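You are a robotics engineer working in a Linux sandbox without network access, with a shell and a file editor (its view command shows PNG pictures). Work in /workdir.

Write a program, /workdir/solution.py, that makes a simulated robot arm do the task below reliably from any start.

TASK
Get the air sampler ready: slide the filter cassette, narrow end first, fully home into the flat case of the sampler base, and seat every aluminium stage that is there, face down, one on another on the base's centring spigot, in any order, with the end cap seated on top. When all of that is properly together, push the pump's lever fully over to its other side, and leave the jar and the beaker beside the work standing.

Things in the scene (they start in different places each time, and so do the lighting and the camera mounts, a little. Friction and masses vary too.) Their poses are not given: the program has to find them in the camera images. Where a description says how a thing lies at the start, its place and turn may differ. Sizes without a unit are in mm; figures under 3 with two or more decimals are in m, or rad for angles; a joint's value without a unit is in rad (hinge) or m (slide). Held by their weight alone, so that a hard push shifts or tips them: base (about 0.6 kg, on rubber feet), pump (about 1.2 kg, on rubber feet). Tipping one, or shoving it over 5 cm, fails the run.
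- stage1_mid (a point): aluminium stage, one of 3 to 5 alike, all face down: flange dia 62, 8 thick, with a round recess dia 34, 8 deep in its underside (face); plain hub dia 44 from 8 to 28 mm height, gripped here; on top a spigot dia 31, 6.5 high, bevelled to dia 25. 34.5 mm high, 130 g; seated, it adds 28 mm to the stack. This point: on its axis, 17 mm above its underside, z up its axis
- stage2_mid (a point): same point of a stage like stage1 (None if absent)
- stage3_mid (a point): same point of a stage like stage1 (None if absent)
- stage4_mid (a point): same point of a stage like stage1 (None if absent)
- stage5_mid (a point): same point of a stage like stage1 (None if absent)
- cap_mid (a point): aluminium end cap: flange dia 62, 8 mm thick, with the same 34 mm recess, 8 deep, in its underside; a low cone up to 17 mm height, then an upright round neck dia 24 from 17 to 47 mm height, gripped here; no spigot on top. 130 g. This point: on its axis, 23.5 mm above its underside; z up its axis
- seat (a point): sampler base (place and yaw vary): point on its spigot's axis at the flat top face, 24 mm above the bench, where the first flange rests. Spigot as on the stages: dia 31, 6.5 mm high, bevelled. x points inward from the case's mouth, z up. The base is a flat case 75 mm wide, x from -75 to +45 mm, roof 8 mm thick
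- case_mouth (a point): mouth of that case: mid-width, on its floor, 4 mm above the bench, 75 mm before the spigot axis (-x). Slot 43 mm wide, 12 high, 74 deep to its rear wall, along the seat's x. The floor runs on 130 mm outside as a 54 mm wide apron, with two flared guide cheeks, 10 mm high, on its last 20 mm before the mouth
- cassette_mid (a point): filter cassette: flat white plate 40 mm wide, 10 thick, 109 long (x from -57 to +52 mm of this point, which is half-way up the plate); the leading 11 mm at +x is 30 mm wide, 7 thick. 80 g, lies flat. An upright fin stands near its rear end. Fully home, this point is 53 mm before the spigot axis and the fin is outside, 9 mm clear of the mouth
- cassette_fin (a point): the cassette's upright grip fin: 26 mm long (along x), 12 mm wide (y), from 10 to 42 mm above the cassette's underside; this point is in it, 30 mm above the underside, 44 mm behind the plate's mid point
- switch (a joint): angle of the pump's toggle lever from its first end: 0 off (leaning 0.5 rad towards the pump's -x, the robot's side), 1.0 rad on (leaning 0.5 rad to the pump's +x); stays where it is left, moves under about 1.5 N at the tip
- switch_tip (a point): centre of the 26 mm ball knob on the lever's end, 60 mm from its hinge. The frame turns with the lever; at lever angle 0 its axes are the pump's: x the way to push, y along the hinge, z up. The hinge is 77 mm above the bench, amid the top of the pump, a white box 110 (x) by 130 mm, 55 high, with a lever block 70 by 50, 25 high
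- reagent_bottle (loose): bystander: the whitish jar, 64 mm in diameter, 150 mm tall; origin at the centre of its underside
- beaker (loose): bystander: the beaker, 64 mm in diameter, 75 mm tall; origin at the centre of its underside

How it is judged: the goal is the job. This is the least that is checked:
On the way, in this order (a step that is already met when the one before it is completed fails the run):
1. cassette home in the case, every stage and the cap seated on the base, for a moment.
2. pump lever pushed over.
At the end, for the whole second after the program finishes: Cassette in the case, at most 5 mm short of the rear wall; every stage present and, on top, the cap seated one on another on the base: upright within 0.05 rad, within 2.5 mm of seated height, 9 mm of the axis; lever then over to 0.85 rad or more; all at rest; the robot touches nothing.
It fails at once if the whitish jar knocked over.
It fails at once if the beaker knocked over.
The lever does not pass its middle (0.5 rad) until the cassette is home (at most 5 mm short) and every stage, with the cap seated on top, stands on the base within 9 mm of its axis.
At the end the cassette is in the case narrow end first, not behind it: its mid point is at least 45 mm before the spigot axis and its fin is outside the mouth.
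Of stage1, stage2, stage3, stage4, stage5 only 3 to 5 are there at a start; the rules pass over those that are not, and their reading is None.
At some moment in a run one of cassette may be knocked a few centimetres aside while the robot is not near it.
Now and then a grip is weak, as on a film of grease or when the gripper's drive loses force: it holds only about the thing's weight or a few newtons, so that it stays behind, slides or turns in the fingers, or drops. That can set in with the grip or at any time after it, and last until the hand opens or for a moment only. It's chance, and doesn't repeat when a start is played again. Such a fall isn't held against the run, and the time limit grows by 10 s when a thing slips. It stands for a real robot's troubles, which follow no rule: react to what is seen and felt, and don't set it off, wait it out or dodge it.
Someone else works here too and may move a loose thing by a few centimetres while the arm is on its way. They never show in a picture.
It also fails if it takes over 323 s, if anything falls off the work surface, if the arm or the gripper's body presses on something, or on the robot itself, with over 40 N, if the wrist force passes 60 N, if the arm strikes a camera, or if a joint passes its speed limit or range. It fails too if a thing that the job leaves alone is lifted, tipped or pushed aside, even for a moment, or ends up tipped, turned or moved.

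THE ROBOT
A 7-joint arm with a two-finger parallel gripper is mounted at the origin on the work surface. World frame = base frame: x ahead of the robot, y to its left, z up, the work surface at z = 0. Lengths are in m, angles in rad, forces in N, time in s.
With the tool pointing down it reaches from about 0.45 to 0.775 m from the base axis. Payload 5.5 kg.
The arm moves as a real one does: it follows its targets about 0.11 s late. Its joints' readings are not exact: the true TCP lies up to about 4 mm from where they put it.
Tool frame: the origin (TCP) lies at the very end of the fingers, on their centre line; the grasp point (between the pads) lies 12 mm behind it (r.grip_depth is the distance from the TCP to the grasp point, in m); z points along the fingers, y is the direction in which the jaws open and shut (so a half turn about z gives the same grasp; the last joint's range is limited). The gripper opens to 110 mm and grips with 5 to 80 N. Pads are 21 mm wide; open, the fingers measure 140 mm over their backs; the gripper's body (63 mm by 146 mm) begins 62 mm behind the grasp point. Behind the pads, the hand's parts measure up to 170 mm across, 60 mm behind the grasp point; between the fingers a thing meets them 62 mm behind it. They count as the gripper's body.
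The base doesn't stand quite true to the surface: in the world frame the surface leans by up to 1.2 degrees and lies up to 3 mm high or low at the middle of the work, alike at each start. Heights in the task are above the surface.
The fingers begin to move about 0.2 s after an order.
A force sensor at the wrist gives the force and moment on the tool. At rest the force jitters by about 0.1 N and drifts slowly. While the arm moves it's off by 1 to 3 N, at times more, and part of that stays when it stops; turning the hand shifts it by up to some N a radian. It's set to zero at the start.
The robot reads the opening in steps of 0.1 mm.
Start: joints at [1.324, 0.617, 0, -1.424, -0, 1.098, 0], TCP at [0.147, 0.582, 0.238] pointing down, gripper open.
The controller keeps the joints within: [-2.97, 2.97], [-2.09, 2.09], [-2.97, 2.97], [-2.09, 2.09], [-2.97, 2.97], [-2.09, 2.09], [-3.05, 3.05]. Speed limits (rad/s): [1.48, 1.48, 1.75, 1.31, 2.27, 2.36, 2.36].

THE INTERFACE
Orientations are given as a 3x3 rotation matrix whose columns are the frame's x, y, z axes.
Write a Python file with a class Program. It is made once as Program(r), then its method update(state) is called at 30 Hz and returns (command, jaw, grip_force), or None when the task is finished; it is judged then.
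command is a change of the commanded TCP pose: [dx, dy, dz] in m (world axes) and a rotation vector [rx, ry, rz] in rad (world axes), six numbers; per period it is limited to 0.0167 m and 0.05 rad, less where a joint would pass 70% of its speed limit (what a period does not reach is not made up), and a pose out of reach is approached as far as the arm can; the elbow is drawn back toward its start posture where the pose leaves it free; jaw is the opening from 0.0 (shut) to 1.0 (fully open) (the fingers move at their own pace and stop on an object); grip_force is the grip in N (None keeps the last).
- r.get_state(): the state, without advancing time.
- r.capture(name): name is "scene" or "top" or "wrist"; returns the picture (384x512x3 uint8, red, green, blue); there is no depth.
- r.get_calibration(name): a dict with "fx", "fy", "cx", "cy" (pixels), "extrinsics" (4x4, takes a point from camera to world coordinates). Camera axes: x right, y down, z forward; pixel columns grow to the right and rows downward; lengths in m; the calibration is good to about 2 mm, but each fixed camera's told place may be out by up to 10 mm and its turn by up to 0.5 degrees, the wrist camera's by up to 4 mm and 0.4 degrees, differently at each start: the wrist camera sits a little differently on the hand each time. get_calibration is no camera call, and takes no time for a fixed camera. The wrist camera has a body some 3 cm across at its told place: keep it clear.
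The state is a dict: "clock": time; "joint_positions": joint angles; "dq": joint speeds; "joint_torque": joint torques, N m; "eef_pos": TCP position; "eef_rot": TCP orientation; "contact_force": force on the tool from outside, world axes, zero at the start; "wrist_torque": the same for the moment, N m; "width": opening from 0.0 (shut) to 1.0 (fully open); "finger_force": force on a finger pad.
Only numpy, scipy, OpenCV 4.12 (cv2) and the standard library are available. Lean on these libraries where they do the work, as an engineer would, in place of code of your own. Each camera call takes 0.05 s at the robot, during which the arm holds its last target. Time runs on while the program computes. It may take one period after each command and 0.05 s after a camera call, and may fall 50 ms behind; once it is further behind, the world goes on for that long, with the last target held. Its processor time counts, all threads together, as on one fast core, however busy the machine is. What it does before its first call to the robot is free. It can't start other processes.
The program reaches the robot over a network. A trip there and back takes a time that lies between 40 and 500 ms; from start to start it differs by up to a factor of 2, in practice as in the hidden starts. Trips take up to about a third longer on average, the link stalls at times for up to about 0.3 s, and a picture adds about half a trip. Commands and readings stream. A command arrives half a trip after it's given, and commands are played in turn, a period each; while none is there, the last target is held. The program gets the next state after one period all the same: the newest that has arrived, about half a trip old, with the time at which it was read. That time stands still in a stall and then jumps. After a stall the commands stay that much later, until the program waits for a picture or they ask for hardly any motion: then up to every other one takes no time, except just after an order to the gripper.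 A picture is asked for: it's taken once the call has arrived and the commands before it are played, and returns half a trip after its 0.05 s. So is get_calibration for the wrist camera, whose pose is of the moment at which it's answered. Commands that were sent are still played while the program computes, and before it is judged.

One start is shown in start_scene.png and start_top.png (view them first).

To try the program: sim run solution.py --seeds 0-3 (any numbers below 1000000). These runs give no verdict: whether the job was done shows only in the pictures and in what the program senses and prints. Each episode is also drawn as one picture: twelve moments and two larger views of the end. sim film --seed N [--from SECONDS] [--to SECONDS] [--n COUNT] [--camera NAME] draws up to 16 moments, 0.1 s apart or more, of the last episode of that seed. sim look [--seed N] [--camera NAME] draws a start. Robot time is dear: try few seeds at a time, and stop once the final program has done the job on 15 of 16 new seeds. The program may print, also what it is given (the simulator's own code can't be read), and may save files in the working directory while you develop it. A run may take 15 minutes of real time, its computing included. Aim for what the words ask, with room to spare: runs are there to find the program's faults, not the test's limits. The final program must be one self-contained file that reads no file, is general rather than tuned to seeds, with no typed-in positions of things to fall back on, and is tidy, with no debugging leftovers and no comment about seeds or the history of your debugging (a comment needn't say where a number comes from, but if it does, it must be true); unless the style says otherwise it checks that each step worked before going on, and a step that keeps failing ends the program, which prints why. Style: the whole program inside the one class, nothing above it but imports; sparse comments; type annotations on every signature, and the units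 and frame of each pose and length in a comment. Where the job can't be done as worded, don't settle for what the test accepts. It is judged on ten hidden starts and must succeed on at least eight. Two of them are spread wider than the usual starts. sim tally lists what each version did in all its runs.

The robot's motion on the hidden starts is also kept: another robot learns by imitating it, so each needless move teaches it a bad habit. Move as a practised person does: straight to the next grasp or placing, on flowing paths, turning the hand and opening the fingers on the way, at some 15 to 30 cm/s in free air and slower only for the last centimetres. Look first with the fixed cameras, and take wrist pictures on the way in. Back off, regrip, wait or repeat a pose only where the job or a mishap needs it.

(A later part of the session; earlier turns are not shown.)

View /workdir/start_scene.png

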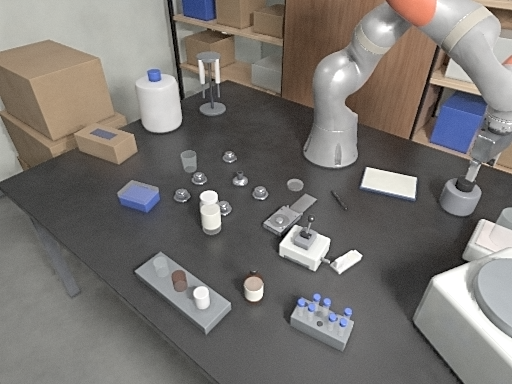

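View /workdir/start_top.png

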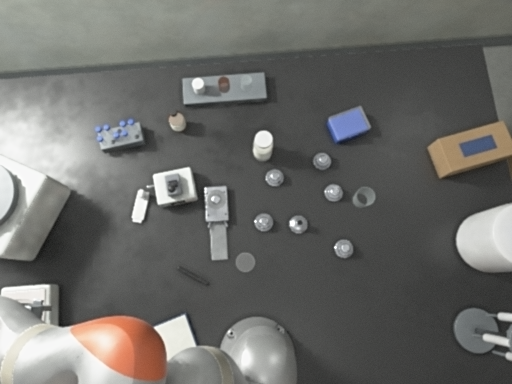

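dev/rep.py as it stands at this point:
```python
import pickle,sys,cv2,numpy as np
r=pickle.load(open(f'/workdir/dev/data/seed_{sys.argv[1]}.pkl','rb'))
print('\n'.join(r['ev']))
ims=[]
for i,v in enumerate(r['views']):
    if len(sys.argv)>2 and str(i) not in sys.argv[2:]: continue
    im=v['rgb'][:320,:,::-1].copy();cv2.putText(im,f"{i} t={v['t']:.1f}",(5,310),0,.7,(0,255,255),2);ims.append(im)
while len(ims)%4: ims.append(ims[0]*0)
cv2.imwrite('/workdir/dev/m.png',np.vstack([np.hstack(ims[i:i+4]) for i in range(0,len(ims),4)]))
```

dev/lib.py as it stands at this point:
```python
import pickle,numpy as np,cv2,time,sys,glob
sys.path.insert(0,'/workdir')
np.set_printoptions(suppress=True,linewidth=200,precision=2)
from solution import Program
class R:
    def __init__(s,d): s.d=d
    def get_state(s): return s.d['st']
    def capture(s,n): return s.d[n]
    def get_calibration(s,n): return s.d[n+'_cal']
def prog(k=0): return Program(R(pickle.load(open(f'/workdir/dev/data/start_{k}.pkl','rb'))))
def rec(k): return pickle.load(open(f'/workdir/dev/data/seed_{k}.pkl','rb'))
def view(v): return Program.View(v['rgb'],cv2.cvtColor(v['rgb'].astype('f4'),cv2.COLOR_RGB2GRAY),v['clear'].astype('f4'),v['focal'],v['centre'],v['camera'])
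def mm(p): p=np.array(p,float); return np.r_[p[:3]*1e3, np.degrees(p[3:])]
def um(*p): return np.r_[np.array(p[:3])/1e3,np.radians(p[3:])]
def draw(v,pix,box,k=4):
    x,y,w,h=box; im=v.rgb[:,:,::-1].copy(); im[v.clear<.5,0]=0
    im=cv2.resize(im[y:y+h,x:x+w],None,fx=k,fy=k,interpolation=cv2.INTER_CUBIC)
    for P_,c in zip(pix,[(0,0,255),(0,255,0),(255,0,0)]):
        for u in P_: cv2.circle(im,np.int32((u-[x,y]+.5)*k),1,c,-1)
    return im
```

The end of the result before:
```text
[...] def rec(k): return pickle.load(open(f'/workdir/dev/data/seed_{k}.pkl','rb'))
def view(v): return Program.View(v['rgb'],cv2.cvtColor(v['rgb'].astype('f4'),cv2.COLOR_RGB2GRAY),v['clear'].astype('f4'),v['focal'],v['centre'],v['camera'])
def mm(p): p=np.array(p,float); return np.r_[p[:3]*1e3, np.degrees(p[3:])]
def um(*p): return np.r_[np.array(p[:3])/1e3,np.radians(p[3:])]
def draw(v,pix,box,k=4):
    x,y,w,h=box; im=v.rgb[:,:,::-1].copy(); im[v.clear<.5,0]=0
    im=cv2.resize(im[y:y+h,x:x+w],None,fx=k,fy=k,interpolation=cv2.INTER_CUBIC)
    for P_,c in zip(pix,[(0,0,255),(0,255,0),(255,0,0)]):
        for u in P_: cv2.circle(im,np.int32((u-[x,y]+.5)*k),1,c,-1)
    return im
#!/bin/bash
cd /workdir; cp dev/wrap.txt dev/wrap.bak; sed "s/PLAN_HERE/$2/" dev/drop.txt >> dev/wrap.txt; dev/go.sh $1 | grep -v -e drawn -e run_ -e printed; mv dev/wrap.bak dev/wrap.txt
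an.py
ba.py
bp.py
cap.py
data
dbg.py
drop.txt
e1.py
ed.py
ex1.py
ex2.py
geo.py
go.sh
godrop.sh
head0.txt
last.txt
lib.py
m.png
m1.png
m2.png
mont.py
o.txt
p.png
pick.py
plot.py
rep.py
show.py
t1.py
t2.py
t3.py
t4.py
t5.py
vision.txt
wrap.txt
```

```bash
cd /workdir && python3 dev/rep.py 11 2 3 4 7 8 9 10 5 >/dev/null; cat dev/drop.txt; cat dev/last.txt | head -40; python3 - <<'P'
import sys; sys.path.insert(0,'dev')
from lib import *
L=np.array(rec(11)['log'])
for row in L[(L[:,0]>9.5)&(L[:,0]<16.5)][::3]: print(round(row[0],2),mm(row[1:6]),mm(row[6:11])[:3],row[11:14],round(row[14]*1e3,1))
P
```

View /workdir/dev/m.png

```text

_Log = Program
class Program(_Log):
    PLAN = PLAN_HERE
    def update(s, st):
        out = super().update(st)
        if out is None: return out
        if not hasattr(s,'todo'): s.todo=list(s.PLAN); s.left=0
        if s.todo and s.held is not None and not s.left:
            kind, level, dist, ticks, extra = s.todo[0]
            ref = s.base if kind!='cassette' else s.offset(s.base,-.18,0,0)
            if s.held.kind==kind and (level is None or len(s.stack)==level) and s.apart(s.hand,ref)<dist and s.hand[2]>s.grasp[2]+.03:
                s.todo.pop(0); s.left=ticks; s.gap=s.held_width+extra; s.say('  FORCED',kind,mm(s.hand))
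        if s.left:
            s.left-=1; return out[0], s.gap/.11, out[2]
        return out
seed 11: ran (36.4 s, 0.43 s of it while the program computed)
  peaks (forces smoothed over 0.04 s; joint_speed as a share of its limit): {'wrist_N': 29.52, 'joint_speed': 0.57}
  printed:
    run_22226729.pkl
    slide: the hand met resistance
    insert_cassette: the cassette is 56 mm short of home
    stack_part: the stage slipped from the fingers
    stack_part: the hand met resistance
    free_hand: the stage slipped from the fingers
    stack_part: the fingers closed to 36 mm on the stage
    stack_part: the stage slipped from the fingers
    Stopped: stack_part failed 4 times: the stage slipped from the fingers
seed 12: ran (70.36 s, 0.43 s of it while the program computed)
  peaks (forces smoothed over 0.04 s; joint_speed as a share of its limit): {'wrist_N': 28.96, 'joint_speed': 0.58}; upsets: ['cassette knocked at 17.6 s']
  printed:
    run_23349834.pkl
    insert_cassette: the cassette slipped from the fingers
    stack_part: the stage slipped from the fingers
    stack_part: the cap slipped from the fingers
    switch_on: the hand met resistance
    Done: cassette home, 3 stages and the cap seated, pump on
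seed 13: ran (73.93 s, 0.62 s of it while the program computed)
  peaks (forces smoothed over 0.04 s; joint_speed as a share of its limit): {'wrist_N': 27.25, 'joint_speed': 0.55}; upsets: ['cassette was moved 32 mm at 2.0 s', 'cassette knocked at 55.0 s']
  printed:
    run_25243233.pkl
    stack_part: the stage slipped from the fingers
    stack_part: the stage slipped from the fingers
    stack_part: the cap slipped from the fingers
    stack_part: the cap was not where it was expected
    Done: cassette home, 4 stages and the cap seated, pump on
seed 11 drawn, picture: /workdir/pics/film_88_11.png
seed 12 drawn, picture: /workdir/pics/film_88_12.png
seed 13 drawn, picture: /workdir/pics/film_88_13.png
3 run
9.51 [523.27 108.15  25.28 -10.58   0.  ] [524.01 108.14  27.27] [ 2.23 -0.28 12.21] 11.9
9.61 [523.27 108.15  24.78 -10.58   0.  ] [523.87 108.17  26.54] [ 1.44 -0.18 12.95] 11.9
9.71 [523.27 108.15  24.28 -10.58   0.  ] [523.79 108.18  26.  ] [ 0.59 -0.02 13.  ] 11.9
9.8 [523.27 108.15  23.78 -10.58   0.  ] [523.72 108.2   25.52] [-0.12  0.02 13.26] 11.9
9.91 [523.27 108.15  23.28 -10.58   0.  ] [523.66 108.2   24.96] [-0.86  0.15 13.32] 11.9
10.01 [523.27 108.15  22.78 -10.58   0.  ] [523.62 108.21  24.44] [-1.12  0.42 13.2 ] 11.9
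10.09 [523.27 108.15  22.28 -10.58   0.  ] [523.59 108.22  24.02] [-1.11  0.41 13.49] 11.9
10.21 [523.27 108.15  21.78 -10.58   0.  ] [523.56 108.21  23.43] [-1.28  0.14 13.1 ] 11.9
10.31 [523.27 108.15  21.28 -10.58   0.  ] [523.54 108.22  22.92] [-1.35  0.3  13.2 ] 11.9
10.4 [523.27 108.15  20.78 -10.58   0.  ] [523.53 108.22  22.46] [-1.51  0.41 13.04] 11.9
10.51 [523.27 108.15  20.28 -10.58   0.  ] [523.52 108.22  21.91] [-1.43  0.64 13.06] 11.9
10.59 [523.27 108.15  19.78 -10.58   0.  ] [523.52 108.22  21.49] [-1.71  0.31 12.94] 11.9
10.71 [523.27 108.15  19.28 -10.58   0.  ] [523.51 108.22  20.9 ] [-1.79  0.41 12.75] 11.9
10.81 [523.27 108.15  19.9  -10.58   0.  ] [523.5  108.22  20.4 ] [-1.82  0.25 12.73] 11.9
10.91 [524.17 107.98  19.98 -10.58   0.  ] [523.51 108.22  19.91] [-1.77  0.36 12.7 ] 11.9
11.0 [529.8  106.91  19.98 -10.58   0.  ] [523.49 108.22  19.82] [-0.04  0.42  6.33] 11.9
11.11 [527.9  107.29  19.96 -10.58  -0.  ] [523.5  108.13  19.93] [-1.1   0.21 -0.4 ] 11.9
11.2 [523.38 108.19  19.9  -10.57  -0.02] [525.82 107.7   19.95] [-1.6   0.33 -0.41] 11.9
11.29 [521.48 108.57  19.88 -10.57  -0.02] [528.72 107.1   19.98] [ 1.52 -0.16 -0.56] 11.9
11.4 [521.48 108.57  19.88 -10.57  -0.02] [526.26 107.62  19.9 ] [-0.24  0.07 -0.76] 11.9
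11.51 [521.48 108.57  19.88 -10.57  -0.02] [522.6  108.31  19.86] [-0.72  0.33 -0.38] 11.9
11.61 [521.48 108.57  19.88 -10.57  -0.02] [521.63 108.55  19.89] [-0.19  0.23 -0.2 ] 11.9
11.7 [521.48 108.57  19.88 -10.57  -0.02] [521.5  108.58  19.88] [ 0.01  0.27 -0.18] 11.9
11.79 [521.51 108.57  20.7  -10.57  -0.02] [521.48 108.58  19.88] [-0.09  0.19  0.09] 30.2
11.91 [522.62 108.35  27.09 -10.58  -0.02] [521.48 108.58  19.88] [-0.14  0.21  0.07] 39.2
12.01 [529.55 107.03  39.77 -10.59  -0.02] [521.44 108.57  20.08] [ 0.    0.42 -0.38] 39.9
12.1 [545.97 103.89  54.85 -10.62  -0.02] [521.62 108.51  22.55] [-0.82  0.6  -1.03] 40.0
12.21 [568.66  99.55  68.61 -10.67  -0.01] [524.95 107.86  31.92] [-1.95  0.61 -1.4 ] 40.0
12.3 [590.57  95.36  79.74 -10.71  -0.01] [534.48 106.19  44.17] [-2.49  0.32 -0.68] 40.0
12.38 [607.47  92.13  88.28 -10.74  -0.  ] [549.59 103.42  56.41] [-2.36  0.27  0.7 ] 40.0
12.48 [617.29  90.26  93.23 -10.76  -0.  ] [571.6   99.24  69.6 ] [-0.53 -0.63  0.97] 40.0
12.61 [620.31  89.68  94.75 -10.77  -0.  ] [597.05  94.26  82.83] [ 1.11 -0.75  1.24] 40.0
12.71 [620.45  89.65  94.83 -10.77   0.  ] [611.13  91.47  90.01] [ 1.44 -0.26  0.08] 40.0
13.03 [619.6   89.82  94.57 -10.77   0.  ] [620.43  89.64  94.81] [-0.41  0.4   0.06] 40.0
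13.11 [613.53  91.04  92.77 -10.79   0.  ] [620.46  89.6   94.83] [-0.44  0.41  0.11] 40.0
13.24 [599.73  93.8   88.67 -10.82   0.  ] [619.99  89.76  94.69] [-0.94  0.5   0.22] 40.0
13.32 [579.25  97.91  82.28 -10.88   0.  ] [619.62  89.83  94.58] [0.21 0.3  0.09] 40.0
13.44 [556.53 102.46  73.83 -10.94   0.  ] [614.53  90.81  93.04] [ 2.01 -0.07  0.33] 40.0
13.52 [535.01 106.78  62.86 -11.     0.  ] [606.14  92.5   90.51] [ 1.34 -1.32  1.56] 40.0
13.64 [522.67 109.25  50.92 -11.03   0.  ] [583.61  97.11  83.47] [ 0.08 -0.36  0.44] 40.0
13.74 [520.83 109.62  40.22 -11.03   0.  ] [561.55 101.61  75.42] [-0.7   0.36  1.26] 40.0
13.83 [520.83 109.62  30.52 -11.03   0.  ] [541.71 105.62  65.97] [-2.48  0.71  0.72] 40.0
13.93 [520.83 109.62  25.74 -11.03   0.  ] [526.73 108.6   54.43] [-3.15  1.07  0.16] 35.2
14.04 [521.03 109.58  25.26 -11.03   0.  ] [521.66 109.5   42.71] [-3.29 -1.12 13.24] 11.6
14.14 [523.59 109.08  25.26 -11.03   0.  ] [521.12 109.56  33.11] [-2.23 -0.43 10.53] 11.9
14.22 [528.33 108.16  25.26 -11.03   0.  ] [520.94 109.61  27.86] [-1.8  -0.   11.06] 11.9
14.33 [533.23 107.2   25.26 -11.03   0.  ] [521.1  109.6   25.77] [-3.51  0.42 12.27] 11.9
14.44 [538.14 106.24  25.26 -11.03   0.  ] [523.29 109.27  25.56] [-4.02  1.08 13.49] 11.9
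14.54 [543.05 105.29  25.26 -11.03   0.  ] [527.52 108.47  25.57] [-2.95 -0.13 13.27] 11.9
14.61 [547.96 104.33  25.26 -11.03   0.  ] [530.72 107.84  25.57] [-2.86  1.38 13.66] 11.9
14.74 [552.87 103.37  25.26 -11.03   0.  ] [537.25 106.57  25.58] [-3.57  1.64 13.61] 11.9
14.84 [557.77 102.42  25.26 -11.03   0.  ] [542.16 105.61  25.59] [-3.32  1.94 14.07] 11.9
14.94 [562.68 101.46  25.26 -11.03   0.  ] [547.08 104.65  25.6 ] [-2.79  0.84 14.31] 11.9
15.04 [567.59 100.5   25.26 -11.03   0.  ] [551.99 103.7   25.6 ] [-3.39  0.59 13.85] 11.9
15.11 [572.5   99.55  25.26 -11.03   0.  ] [555.26 103.06  25.61] [-3.08  0.71 14.13] 11.9
15.11 [577.26  98.62  25.26 -11.03   0.  ] [555.26 103.06  25.61] [-3.08  0.71 14.13] 11.9
15.34 [580.59  97.97  25.26 -11.03   0.  ] [566.33 100.89  25.64] [-1.94  1.1  13.45] 11.9
15.44 [583.53  97.39  25.26 -11.03   0.  ] [568.63 100.44  25.6 ] [-3.97  0.48 13.21] 11.9
15.54 [585.99  96.91  25.26 -11.03   0.  ] [572.92  99.62  25.62] [-2.97  0.91 12.6 ] 11.9
15.61 [586.89  96.74  25.26 -11.03   0.  ] [576.02  99.02  25.63] [-2.47  1.16 13.44] 11.9
15.74 [585.01  97.1   25.26 -11.03   0.  ] [580.82  98.06  25.63] [-2.96  0.31 13.69] 11.9
15.84 [581.47  97.8   25.26 -11.03   0.  ] [583.81  97.49  25.64] [-3.21  0.6  13.86] 11.9
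15.94 [581.    97.89  25.49 -11.03   0.  ] [586.06  97.04  25.64] [-2.56  0.8  13.22] 11.9
16.04 [581.    97.89  29.5  -11.03   0.  ] [586.78  96.9   25.65] [-1.02  0.6  12.36] 11.9
16.11 [581.    97.89  41.49 -11.03   0.  ] [585.91  97.08  25.62] [2.56 0.09 8.4 ] 11.9
16.23 [582.21  97.65  60.37 -11.03   0.  ] [582.56  97.71  25.61] [ 1.17 -0.16  8.45] 11.9
16.33 [592.27  95.69  77.61 -11.03   0.  ] [581.22  97.86  25.95] [-0.19  0.27 -1.45] 11.9
16.42 [607.5   92.72  88.54 -11.03   0.  ] [580.82  97.84  29.48] [-0.59  0.72 -3.72] 11.9
```

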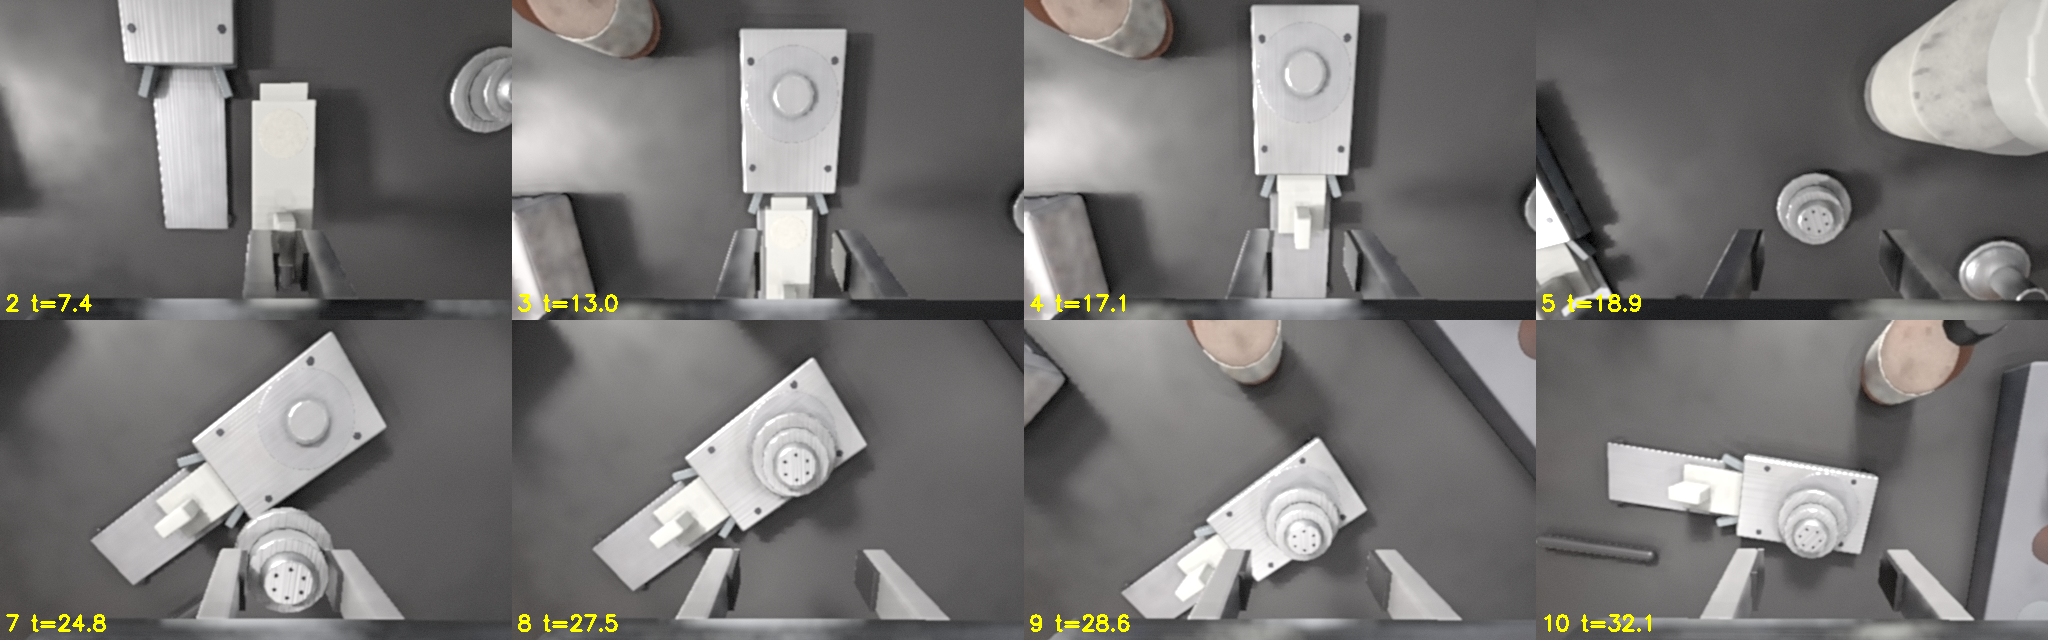

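```bash
cd /workdir && cat dev/t4.py; cat dev/t5.py; python3 dev/rep.py 12 | tail -22; python3 - <<'P'
import sys; sys.path.insert(0,'dev')
from lib import *
r=rec(12);L=np.array(r['log'])
t=[float(e.split()[0]) for e in r['ev'] if 'MISHAP' in e][-1]
for row in L[(L[:,0]>t-2.2)&(L[:,0]<t+.8)][::2]: print(round(row[0],2),mm(row[1:6]),mm(row[6:11])[:3],row[11:14],round(row[14]*1e3,1))
P
```

```text
from lib import *
import re
P=prog();S=[];F=[]
for k in (1,2,3,5,6,7,8,9,10):
    r=rec(k);V=r['views'];ev=r['ev'];out=[]
    for j,e in enumerate(ev):
        m=re.search(r'(look|top) (\d+)',e)
        if m: i=int(m[2]);v=view(V[i])
        if 'lever' in e: P.pump=V[i]['pump'];out.append(('L',round(P.lever_angle(v),2)))
        if m and m[1]=='top' and i>0:
            P.base=V[i]['base'];P.pump=V[i]['pump'];n=sum('held ' in x for x in ev)
            P.stack=[P.Part('stage',P.base+[0,0,.024+.028*q,0,0]) for q in range(n)]
            g=P.sight_cassette(v,P.base);out.append(('T',g and round(g*1e3,1)))
        if 'part stage (' in e or 'held stage' in e:
            h=V[i]['hand'];g=h-[0,0,.015,0,0] if 'held' in e else np.r_[h[:2],0,0,0]
            px,st=P.spots(v,max(1.,.0007/v.pixel_size(g[2]+.0345)))
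            for p in P.stages_in(v,g,.015 if 'held' in e else .15):
                c=v.cast(px,p[2]+.0345);d=np.abs(np.linalg.norm(c[:,:2]-p[:2],axis=1)-.008)
                S.append((k,i,'held' in e,p[2]*1e3,np.sort(st[d<.0015])[::-1][:6].min()))
    print(k,out)
S=np.array(S);print(len(S));print(S[np.argsort(S[:,4])][:14])
ok=(np.abs(S[:,3])<3)|(S[:,2]>0);print('true',np.sort(S[ok,4])[:12].round(3)*100);print('other',S[~ok][np.argsort(-S[~ok,4])][:12]*[1,1,1,1,100])
V=rec(5)['views'][16];v=view(V);P.pump=V['pump'];P.lever_angle(v);pose=P.pump
pts=[]
for lean in(-.5,-.04):
    k=P.transform(pose,np.array([.06*np.sin(lean),0,.077+.06*np.cos(lean)]));pts.append(v.project(k+P.circle(.013,0)))
cv2.imwrite('dev/m.png',draw(v,pts,(220,50,130,140),6))
from lib import *
import re
P=prog();out=[]
for k in (1,2,3,5,6,7,8,9,10):
    r=rec(k);V=r['views']
    for e in r['ev']:
        m=re.search(r'(look|top) (\d+)',e)
        if m: i=int(m[2])
        m=re.search(r'part (\w+) \(array\(\[(.*?)\]',e)
        if m:
            v=view(V[i]);P.base=V[i]['base'];t=time.process_time();part=P.Part(m[1],np.r_[V[i]['hand'][:2],0,0,0]);p=P.find_part(v,part);t=time.process_time()-t
            old=np.array([float(x) for x in m[2].split(',')])[:3]
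            sc=P.fit_flange(v,m[1],p)[1] if p is not None else 0
            if p is None or np.abs(mm(p)[:3]-old).max()>.6 or p[4] or sc<.75 or m[1]=='cap': print(k,i,m[1],None if p is None else (mm(p)[:3]-old,mm(p)[3:]),round(sc,2),round(t,3))
58.2   seated True [-0.1  0.2] axis [0.9 1.7] [array([-0.2,  0.2,  0.5])]
59.4   release [706.8  84.6 134.6  67.2   0. ] F [-0.5  0.1 -1.7]
60.7 look 18 [706.6  84.7 184.   67.2   0. ] lag [ 0.  0. -0.]
60.7   seated True [-0.4 -0.1] axis [0.5 1.6] 0.9316188945408462
60.7   gap -1.1
63.1 look 19 [440.5 397.2 159.5  -7.4   0. ] lag [ 0. -0.  0.]
63.1   locate pump [513.  388.    0.8  -7.4   0. ] 0.86
63.1   lever 0.01 [513.  388.    0.8  -7.4   0. ] d [-1.9  0.5  1.4 -0.   0. ]
63.1 top 20
63.1   gap -2.6
64.3   MISHAP [473.  393.2 127.1  -7.4   0. ] [-9.7  1.  10.7] 0.5
64.7   release [461.6 394.7 124.4  -7.4   0. ] F [0.6 0.4 0.8]
65.6 look 21 [438.6 397.7 160.8  -7.4   0. ] lag [ 0.  0. -0.]
65.6   locate pump [512.7 387.8   1.   -7.4   0. ] 0.9
65.6   lever 0.18 [512.7 387.8   1.   -7.4   0. ] d [-0.3 -0.2  0.2  0.   0. ]
65.6 top 22
65.6   gap -2.9
68.7 look 23 [473.1 393.  160.8  -7.4   0. ] lag [ 0. -0.  0.]
68.7   locate pump [513.3 388.    1.2  -7.3   0. ] 0.9
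68.7   lever 0.98 [513.3 388.    1.2  -7.3   0. ] d [0.5 0.2 0.2 0.1 0. ]
68.7 top 24
68.7   gap -2.9
62.1 [505.5  320.88 190.58  10.81   0.  ] [552.99 265.47 199.74] [1.95 0.51 0.49] 50.0
62.17 [493.69 334.76 186.55   7.5    0.  ] [541.55 278.92 198.3 ] [0.11 1.47 0.37] 35.8
62.22 [482.02 348.46 181.63   4.23   0.  ] [533.91 287.84 197.09] [ 1.5  -0.1   0.81] 17.9
62.3 [470.64 361.83 175.83   1.04   0.  ] [519.81 304.43 194.2 ] [-0.74 -0.16  0.47] 3.0
62.37 [460.53 373.7  170.35  -1.79   0.  ] [508.   318.32 191.07] [ 0.78 -1.24  0.09] 0.7
62.43 [452.47 383.16 165.97  -4.05   0.  ] [496.21 332.2  187.18] [ 0.26 -0.01  0.82] 0.5
62.5 [446.5  390.18 162.73  -5.72   0.  ] [484.53 345.92 182.42] [-0.15  0.12  1.  ] 0.5
62.58 [442.65 394.7  160.64  -6.8    0.  ] [471.83 360.79 176.25] [-1.62  1.61 -1.14] 0.5
62.62 [440.94 396.71 159.71  -7.28   0.  ] [464.12 369.75 172.21] [-2.68  1.39 -1.15] 0.5
62.69 [440.51 397.22 159.47  -7.4    0.  ] [455.44 379.89 167.61] [-1.19  1.19 -0.09] 0.5
62.69 [440.51 397.22 159.47  -7.4    0.  ] [455.44 379.89 167.61] [-1.19  1.19 -0.09] 0.5
62.83 [440.54 397.22 159.25  -7.4    0.  ] [440.51 397.21 159.48] [-0.35  0.35  0.14] 0.5
63.41 [440.84 397.19 157.36  -7.4    0.  ] [440.5  397.22 159.47] [-0.49  0.27  0.25] 0.5
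63.48 [441.64 397.12 152.21  -7.41   0.  ] [440.5  397.22 159.47] [-0.35  0.29  0.28] 0.5
63.56 [443.   397.01 143.56  -7.42   0.  ] [440.46 397.29 159.42] [-0.45  0.43  0.54] 0.5
63.62 [444.68 396.86 133.34  -7.43   0.  ] [440.61 397.25 158.93] [-0.52  0.37  1.07] 0.5
63.7 [447.66 396.52 125.64  -7.44   0.  ] [441.1  397.28 156.35] [-1.38  0.94  1.88] 0.5
63.75 [452.13 395.96 122.76  -7.44   0.  ] [441.74 397.27 152.55] [-0.55  0.24  2.53] 0.5
63.82 [455.27 395.55 122.54  -7.44   0.  ] [443.14 397.13 143.57] [0.66 0.37 1.49] 0.5
63.88 [457.91 395.21 122.72  -7.44   0.  ] [444.6  396.94 135.5 ] [-0.41  1.34 -0.09] 0.5
63.97 [460.53 394.87 123.07  -7.44   0.  ] [448.22 396.42 126.7 ] [-0.42  0.89 -1.61] 0.5
64.03 [463.11 394.53 123.65  -7.44   0.  ] [451.5  395.92 123.82] [ 0.27  0.63 -1.82] 0.5
64.09 [465.63 394.2  124.46  -7.44   0.  ] [454.78 395.51 122.83] [-0.01  0.6  -0.04] 0.5
64.16 [468.32 393.85 125.51  -7.44   0.  ] [457.63 395.19 122.79] [-0.13  0.74 -0.06] 0.5
64.22 [471.4  393.45 126.61  -7.44   0.  ] [460.3  394.87 123.1 ] [ 0.01 -0.21  0.23] 0.5
64.28 [472.77 393.27 127.06  -7.44   0.  ] [462.31 394.64 123.63] [-9.72  1.04 10.74] 0.5
64.37 [471.17 393.48 126.67  -7.44   0.01] [465.39 394.37 124.72] [-4.82  0.55  5.6 ] 0.5
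64.42 [468.16 393.87 125.94  -7.44   0.01] [467.53 394.08 125.46] [-4.07  0.82  5.19] 0.5
64.49 [464.95 394.29 125.17  -7.43   0.02] [470.84 393.62 126.56] [-1.77  0.13  3.48] 0.5
64.57 [462.51 394.6  124.58  -7.43   0.03] [471.92 393.43 126.9 ] [-0.9   0.69  2.21] 0.5
64.62 [461.65 394.71 124.37  -7.43   0.03] [470.75 393.54 126.56] [0.28 0.38 0.08] 0.5
64.69 [461.52 394.73 124.56  -7.43   0.03] [468.21 393.83 125.93] [0.57 0.43 0.84] 0.5
64.76 [460.5  394.87 126.18  -7.43   0.03] [465.27 394.24 125.23] [-0.61  0.3  -0.07] 0.5
64.83 [457.73 395.23 130.57  -7.43   0.03] [462.83 394.61 124.68] [-0.68  0.47  0.39] 0.5
64.89 [453.   395.85 138.06  -7.43   0.02] [462.01 394.66 124.49] [-0.8   0.51  0.02] 0.5
64.96 [447.13 396.61 147.37  -7.44   0.01] [461.38 394.69 124.85] [ 0.02  0.23 -0.55] 0.5
65.02 [442.45 397.23 154.78  -7.44   0.01] [460.31 394.85 126.31] [ 0.54  0.24 -1.53] 0.5
65.08 [439.73 397.58 159.09  -7.44   0.  ] [458.21 394.99 129.51] [-0.25  0.55  0.75] 0.5
```

```bash
cd /workdir && cat > dev/t6.py <<'P'
from lib import *
import re
P=prog()
def curves(view,base):
    self=P
    home = self.offset(base, self.FIN_HOME, 0, self.FLOOR)
    points, normals = self.outline(view, self.shapes["cassette"], home)
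    rear = points[:, 0] < -0.0129
    points, normals = points[rear], normals[rear]
    points[:, 2] = np.maximum(points[:, 2], 0.008)
    gaps = np.arange(-0.005, 0.085, 0.0003)
    pixels = view.project(self.transform(home, points[:, None] - gaps[:, None] * [1, 0, 0]))
    inside, outside = (view.sample(view.grey, pixels + k * normals[:, None]) for k in (1, -1))
    steps = np.clip((inside - outside) / (inside + 20), -0.15, 0.15) + 0.05 * (inside - outside) / 255
    cl=view.sample(view.clear, pixels)
    s=np.mean(steps * cl, axis=0); g=gaps[s.argmax()]
    far=np.abs(gaps-g)>.004
    vis=gaps[cl.mean(0)>.5].max() if (cl.mean(0)>.5).any() else -1
    strip=lambda x0,x1: view.project(self.transform(home,np.array([[x,y,.008] for x in np.linspace(x0,x1,5) for y in(-.015,-.012,.012,.015)])))
    yel=(view.rgb[...,1].astype('f4')-view.rgb[...,2])
    return f"gap {g*1e3:5.1f} score {s.max():.3f} 2nd {s[far].max():.3f} vis {vis*1e3:.0f} yel in {view.sample(yel,strip(-g-.008,-g+.01)).mean():.1f} out {view.sample(yel,strip(-g-.03,-g-.02)).mean():.1f}"
old=P.cassette_gap
for k in (1,2,3,5,6,7,8,9,10,11,12,13):
    r=rec(k);V=r['views'];ev=r['ev'];n=0
    for j,e in enumerate(ev):
        m=re.search(r'(look|top) (\d+)',e)
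        if m: i=int(m[2]);v=view(V[i]);top=m[1]=='top'
        if 'release' in e and 'held' in ' '.join(ev[j-3:j]) and 'heldcas' not in ' '.join(ev[j-5:j]): n+=1
        if '  gap' in e:
            P.base=V[i]['base'];P.pump=V[i]['pump']
            P.stack=[P.Part('stage',P.base+[0,0,.024+.028*q,0,0]) for q in range(n)]
            P.cassette_gap=lambda v,b: print(k,i,'T' if top else 'W',e.split()[-1],curves(v,b))
            if n==0: P.top_error[0]=1e-9;P.find_base(v);P.cassette_gap(v,P.base)
            else: P.sight_cassette(v,P.base)
P
cd dev && python3 t6.py
```

```text
1 3 W 0.2 gap   0.1 score 0.160 2nd 0.024 vis 75 yel in 8.9 out -0.4
1 19 W 14.0 gap  13.9 score 0.118 2nd 0.049 vis 85 yel in 7.6 out 0.8
2 3 W 0.2 gap   0.4 score 0.147 2nd 0.032 vis 74 yel in 3.5 out 0.8
2 16 W -1.3 gap  -1.4 score 0.138 2nd 0.050 vis 85 yel in 3.5 out 1.9
2 17 W -0.4 gap  -0.5 score 0.088 2nd 0.030 vis 85 yel in 2.9 out 0.9
2 18 W -0.7 gap  -0.8 score 0.126 2nd 0.033 vis 85 yel in 3.3 out 1.6
3 3 W 0.5 gap   0.4 score 0.120 2nd 0.031 vis 72 yel in 6.5 out -3.4
3 17 W 42.8 gap  42.7 score 0.072 2nd 0.047 vis 85 yel in 3.3 out -1.4
3 19 T -1.6 gap   0.1 score 0.137 2nd 0.087 vis 85 yel in 5.1 out -2.2
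3 21 T -1.6 gap  -0.2 score 0.135 2nd 0.083 vis 85 yel in 5.2 out -2.0
3 23 T -1.3 gap   0.4 score 0.141 2nd 0.096 vis 85 yel in 5.2 out -2.2
5 3 W -0.1 gap  -0.2 score 0.095 2nd 0.076 vis 59 yel in 2.8 out -5.4
5 17 T -4.0 gap  -3.2 score 0.099 2nd 0.054 vis 85 yel in -1.1 out -7.2
5 19 T -4.0 gap  -3.2 score 0.094 2nd 0.053 vis 85 yel in -1.2 out -7.1
6 3 W 0.5 gap   0.4 score 0.113 2nd 0.015 vis 75 yel in 3.0 out -3.9
6 16 W 0.2 gap   0.1 score 0.117 2nd 0.048 vis 85 yel in 3.1 out -3.8
6 18 T 1.1 gap   1.3 score 0.155 2nd 0.070 vis 85 yel in 0.7 out -6.0
6 20 T 1.7 gap   2.2 score 0.154 2nd 0.095 vis 85 yel in 0.3 out -5.9
7 3 W 0.5 gap   0.4 score 0.155 2nd 0.022 vis 71 yel in 1.3 out 1.3
7 17 W 50.9 gap  50.8 score 0.056 2nd 0.053 vis 85 yel in 1.4 out 1.3
7 18 W 1.7 gap   1.6 score 0.103 2nd 0.033 vis 85 yel in 1.7 out 1.2
7 19 W 0.5 gap   0.7 score 0.122 2nd 0.043 vis 85 yel in 1.1 out 0.9
7 20 W 0.5 gap   1.6 score 0.130 2nd 0.051 vis 85 yel in 1.4 out 1.1
8 3 W -0.1 gap  -0.2 score 0.102 2nd 0.033 vis 74 yel in 8.6 out -4.1
8 16 W -0.4 gap  -0.5 score 0.091 2nd 0.047 vis 85 yel in 8.6 out -3.0
8 18 T -4.0 gap  -1.1 score 0.126 2nd 0.040 vis 85 yel in 5.2 out -5.1
8 20 T -4.0 gap  -3.2 score 0.135 2nd 0.085 vis 85 yel in 5.8 out -4.0
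9 3 W -0.4 gap  -0.2 score 0.125 2nd 0.031 vis 72 yel in 3.1 out 0.3
9 15 W 13.7 gap  13.6 score 0.087 2nd 0.053 vis 85 yel in 2.9 out 0.7
9 16 W -0.4 gap  -0.2 score 0.133 2nd 0.004 vis 79 yel in 3.2 out 0.0
9 18 T -4.0 gap  -3.5 score 0.106 2nd 0.019 vis 85 yel in 2.8 out 0.6
9 20 T -4.0 gap  -4.1 score 0.124 2nd 0.052 vis 85 yel in 3.0 out 0.9
10 3 W 0.2 gap   0.1 score 0.156 2nd 0.024 vis 71 yel in 3.8 out -3.9
10 15 W 0.5 gap   1.0 score 0.164 2nd 0.043 vis 85 yel in 3.5 out -2.5
10 16 W 1.1 gap   1.0 score 0.165 2nd 0.012 vis 85 yel in 3.3 out -2.4
11 3 W 55.6 gap  55.6 score 0.036 2nd 0.034 vis 74 yel in 6.1 out 5.2
11 4 W -4.4 gap  -4.4 score 0.085 2nd 0.055 vis 61 yel in 5.6 out -1.3
12 4 W -0.2 gap  -0.2 score 0.118 2nd 0.041 vis 71 yel in 2.7 out 1.7
12 18 W -1.1 gap  -1.1 score 0.117 2nd 0.056 vis 85 yel in 2.8 out 1.9
12 20 T -2.6 gap  -2.6 score 0.149 2nd 0.115 vis 85 yel in 1.4 out 1.3
12 22 T -2.9 gap  -2.9 score 0.150 2nd 0.122 vis 85 yel in 1.5 out 1.3
12 24 T -2.9 gap  -2.9 score 0.152 2nd 0.116 vis 85 yel in 1.4 out 1.4
13 3 W -0.5 gap  -0.5 score 0.112 2nd 0.028 vis 70 yel in 1.6 out 3.2
13 23 W -0.8 gap  -0.8 score 0.072 2nd 0.062 vis 85 yel in 1.8 out 3.0
13 25 T -0.8 gap  -0.2 score 0.066 2nd 0.033 vis 85 yel in -0.2 out 1.1
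13 27 T -0.5 gap  -0.5 score 0.066 2nd 0.033 vis 85 yel in -0.4 out 1.3
```

```bash
cd /workdir/dev && cat > t7.py <<'P'
from lib import *
P=prog();ims=[]
for k,i in ((7,17),(13,23),(5,3),(3,17),(12,20),(13,25),(9,15),(11,3),(2,17),(8,16),(3,19),(6,20)):
    V=rec(k)['views'][i];v=view(V);b=V['base']
    xs,ys=np.meshgrid(np.arange(-.22,-.05,.00035),np.arange(-.05,.05,.00035))
    px=v.project(P.transform(b,np.dstack([xs,ys,xs*0+.012]))).astype('f4')
    im=v.rgb[:,:,::-1].copy(); im[v.clear<.5,0]=0
    im=cv2.remap(im,px,None,cv2.INTER_CUBIC);cv2.putText(im,f"{k}:{i}",(5,20),0,.7,(0,255,255),2);ims.append(im)
cv2.imwrite('m.png',np.vstack([np.hstack(ims[i:i+4]) for i in range(0,len(ims),4)]))
P
python3 t7.py
```

View /workdir/dev/m.png

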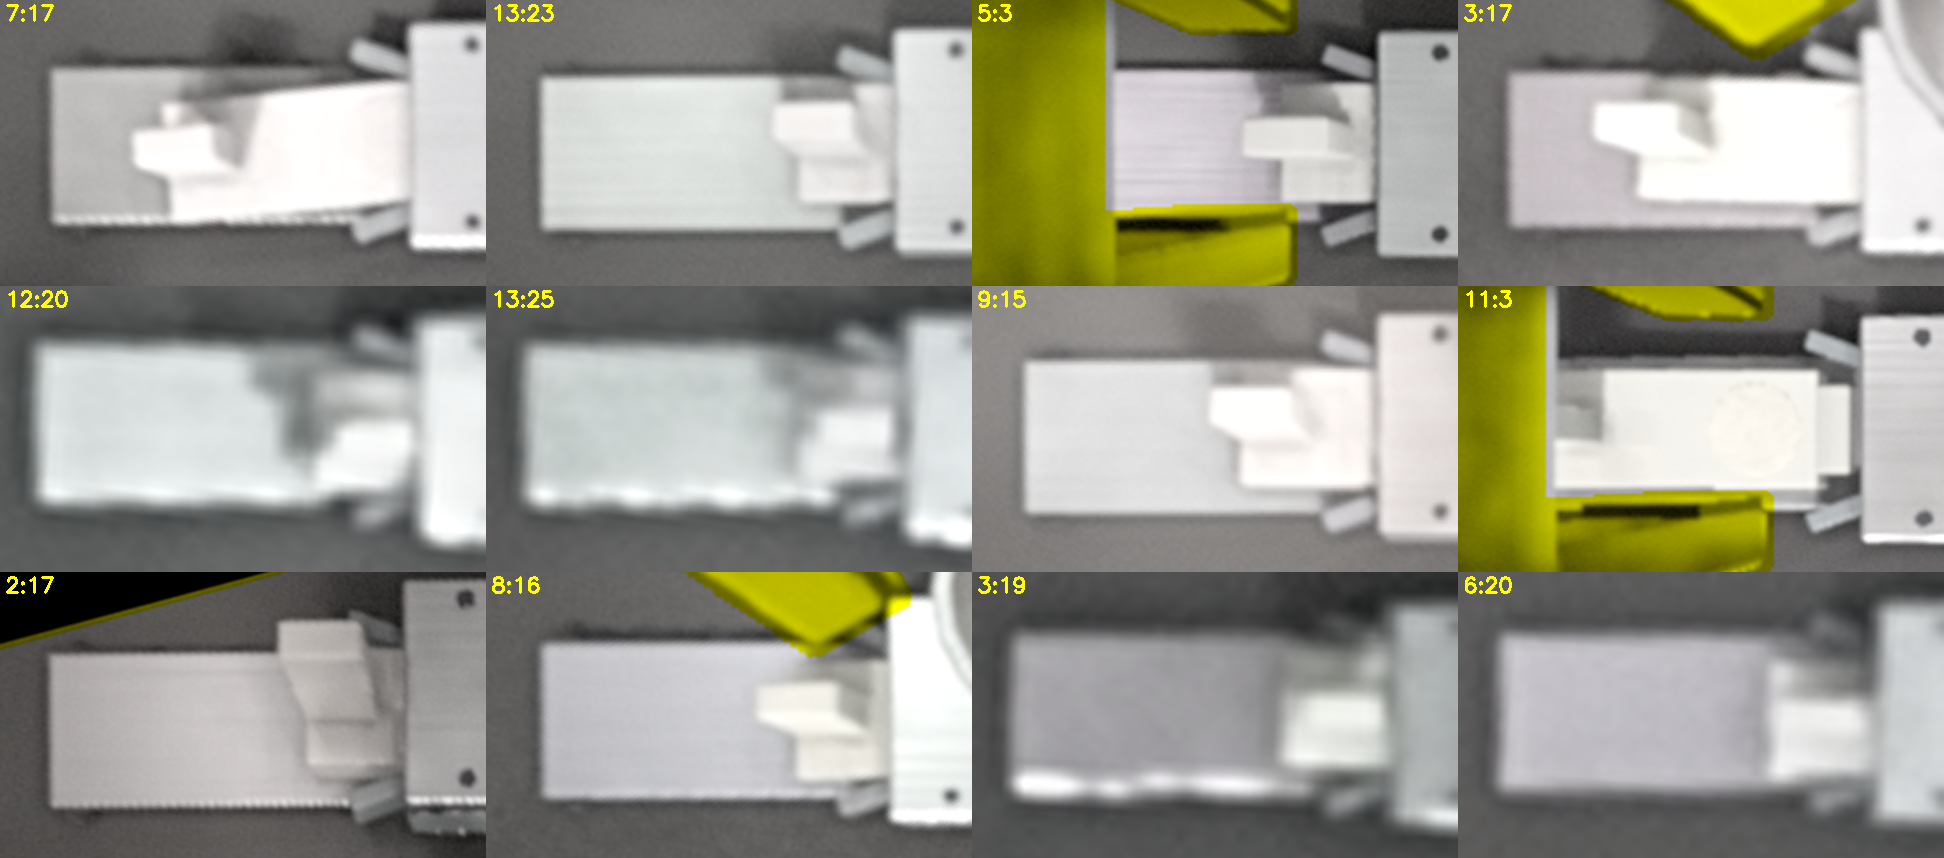

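```bash
cd /workdir/dev && python3 - <<'P'
s=open('t6.py').read()
a=s.index('    gaps = np.arange');b=s.index('old=P.cas')
s=s[:a]+'''    gaps = np.arange(-0.005, 0.085, 0.0003)
    S=[]
    for skew in (-.1,-.05,0,.05,.1):
        pts=points[:, None] - gaps[:, None] * [1, 0, 0]
        k=skew*np.clip(gaps/.05,0,1)
        pts=pts+np.stack([-k*pts[...,1],k*(pts[...,0]-.022),0*pts[...,0]],-1)
        pixels = view.project(self.transform(home, pts))
        inside, outside = (view.sample(view.grey, pixels + k * normals[:, None]) for k in (1, -1))
        steps = np.clip((inside - outside) / (inside + 20), -0.15, 0.15) + 0.05 * (inside - outside) / 255
        cl=view.sample(view.clear, pixels)
        S.append(np.mean(steps * cl, axis=0))
    s=np.max(S,0)
    from scipy.signal import find_peaks
    pk=find_peaks(np.r_[-1,s,-1],distance=12)[0]-1; pk=pk[np.argsort(-s[pk])][:3]
    return '  '.join(f"{gaps[p]*1e3:5.1f}:{s[p]:.3f}" for p in pk)
'''+s[b:]
open('t6b.py','w').write(s)
P
python3 t6b.py
```

```text
1 3 W 0.2   0.4:0.160   -4.4:0.024   76.9:0.010
1 19 W 14.0  14.5:0.145   74.8:0.062    1.6:0.025
2 3 W 0.2   0.4:0.147   -5.0:0.032    8.8:0.028
2 16 W -1.3  -1.4:0.138   70.9:0.062   85.0:0.052
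2 17 W -0.4  -0.5:0.088   70.9:0.062   84.4:0.032
2 18 W -0.7  -0.8:0.126   67.6:0.060   85.0:0.039
3 3 W 0.5   0.4:0.120   -5.0:0.031    8.8:0.021
3 17 W 42.8  43.0:0.112   71.8:0.051   67.9:0.050
3 19 T -1.6   0.1:0.137   50.5:0.094   67.0:0.093
3 21 T -1.6  -0.2:0.135   67.0:0.100   52.3:0.098
3 23 T -1.3   0.4:0.141   34.9:0.112   72.1:0.110
5 3 W -0.1  -0.2:0.095   58.9:0.076   37.6:0.046
5 17 T -4.0  -3.2:0.099   44.2:0.079   38.8:0.076
5 19 T -4.0  -3.2:0.094   40.9:0.079   48.4:0.078
6 3 W 0.5   0.4:0.113   76.9:0.015   35.5:0.014
6 16 W 0.2   0.1:0.117   73.6:0.066   50.5:0.022
6 18 T 1.1   1.9:0.156   45.1:0.062   48.7:0.058
6 20 T 1.7   2.2:0.155   55.6:0.060   38.5:0.057
7 3 W 0.5   0.4:0.155    8.5:0.023   -5.0:0.022
7 17 W 50.9  49.9:0.155   74.5:0.060   60.4:0.056
7 18 W 1.7   1.6:0.105   78.4:0.033   71.8:0.011
7 19 W 0.5   0.7:0.123   -4.7:0.043   36.1:0.026
7 20 W 0.5   1.6:0.133   -4.7:0.051   41.2:0.029
8 3 W -0.1  -0.2:0.102   -5.0:0.033    8.2:0.022
8 16 W -0.4  -0.5:0.091   68.5:0.052   84.7:0.050
8 18 T -4.0  -1.1:0.126   78.7:0.069   82.9:0.062
8 20 T -4.0  -3.2:0.135   77.8:0.074   82.0:0.064
9 3 W -0.4  -0.2:0.125   -5.0:0.031   73.6:0.018
9 15 W 13.7  13.6:0.116   73.3:0.057   -3.2:0.030
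9 16 W -0.4  -0.2:0.133   71.5:0.008   82.6:0.008
9 18 T -4.0  -3.5:0.106   67.3:0.105   58.9:0.104
9 20 T -4.0  -4.1:0.124   59.2:0.107   63.1:0.106
10 3 W 0.2   0.1:0.156    8.2:0.026   -5.0:0.024
10 15 W 0.5   1.0:0.164   21.1:0.035   34.0:0.032
10 16 W 1.1   1.0:0.165   85.0:0.045   70.6:0.018
11 3 W 55.6  34.6:0.046   55.6:0.036   49.0:0.033
11 4 W -4.4  -4.4:0.085   61.9:0.055   37.6:0.030
12 4 W -0.2  -0.2:0.118   70.9:0.041   -5.0:0.034
12 18 W -1.1  -1.1:0.117   68.2:0.061   85.0:0.039
12 20 T -2.6  -2.6:0.149   61.6:0.087   57.7:0.080
12 22 T -2.9  -2.9:0.150   59.5:0.087   63.4:0.083
12 24 T -2.9  -2.9:0.152   61.0:0.087   57.1:0.078
13 3 W -0.5  -0.5:0.112   -4.7:0.028   50.2:0.027
13 23 W -0.8  -0.8:0.072   73.9:0.063   80.8:0.022
13 25 T -0.8  65.5:0.103   60.4:0.081   76.9:0.074
13 27 T -0.5  62.5:0.112   76.3:0.083   79.9:0.080
```

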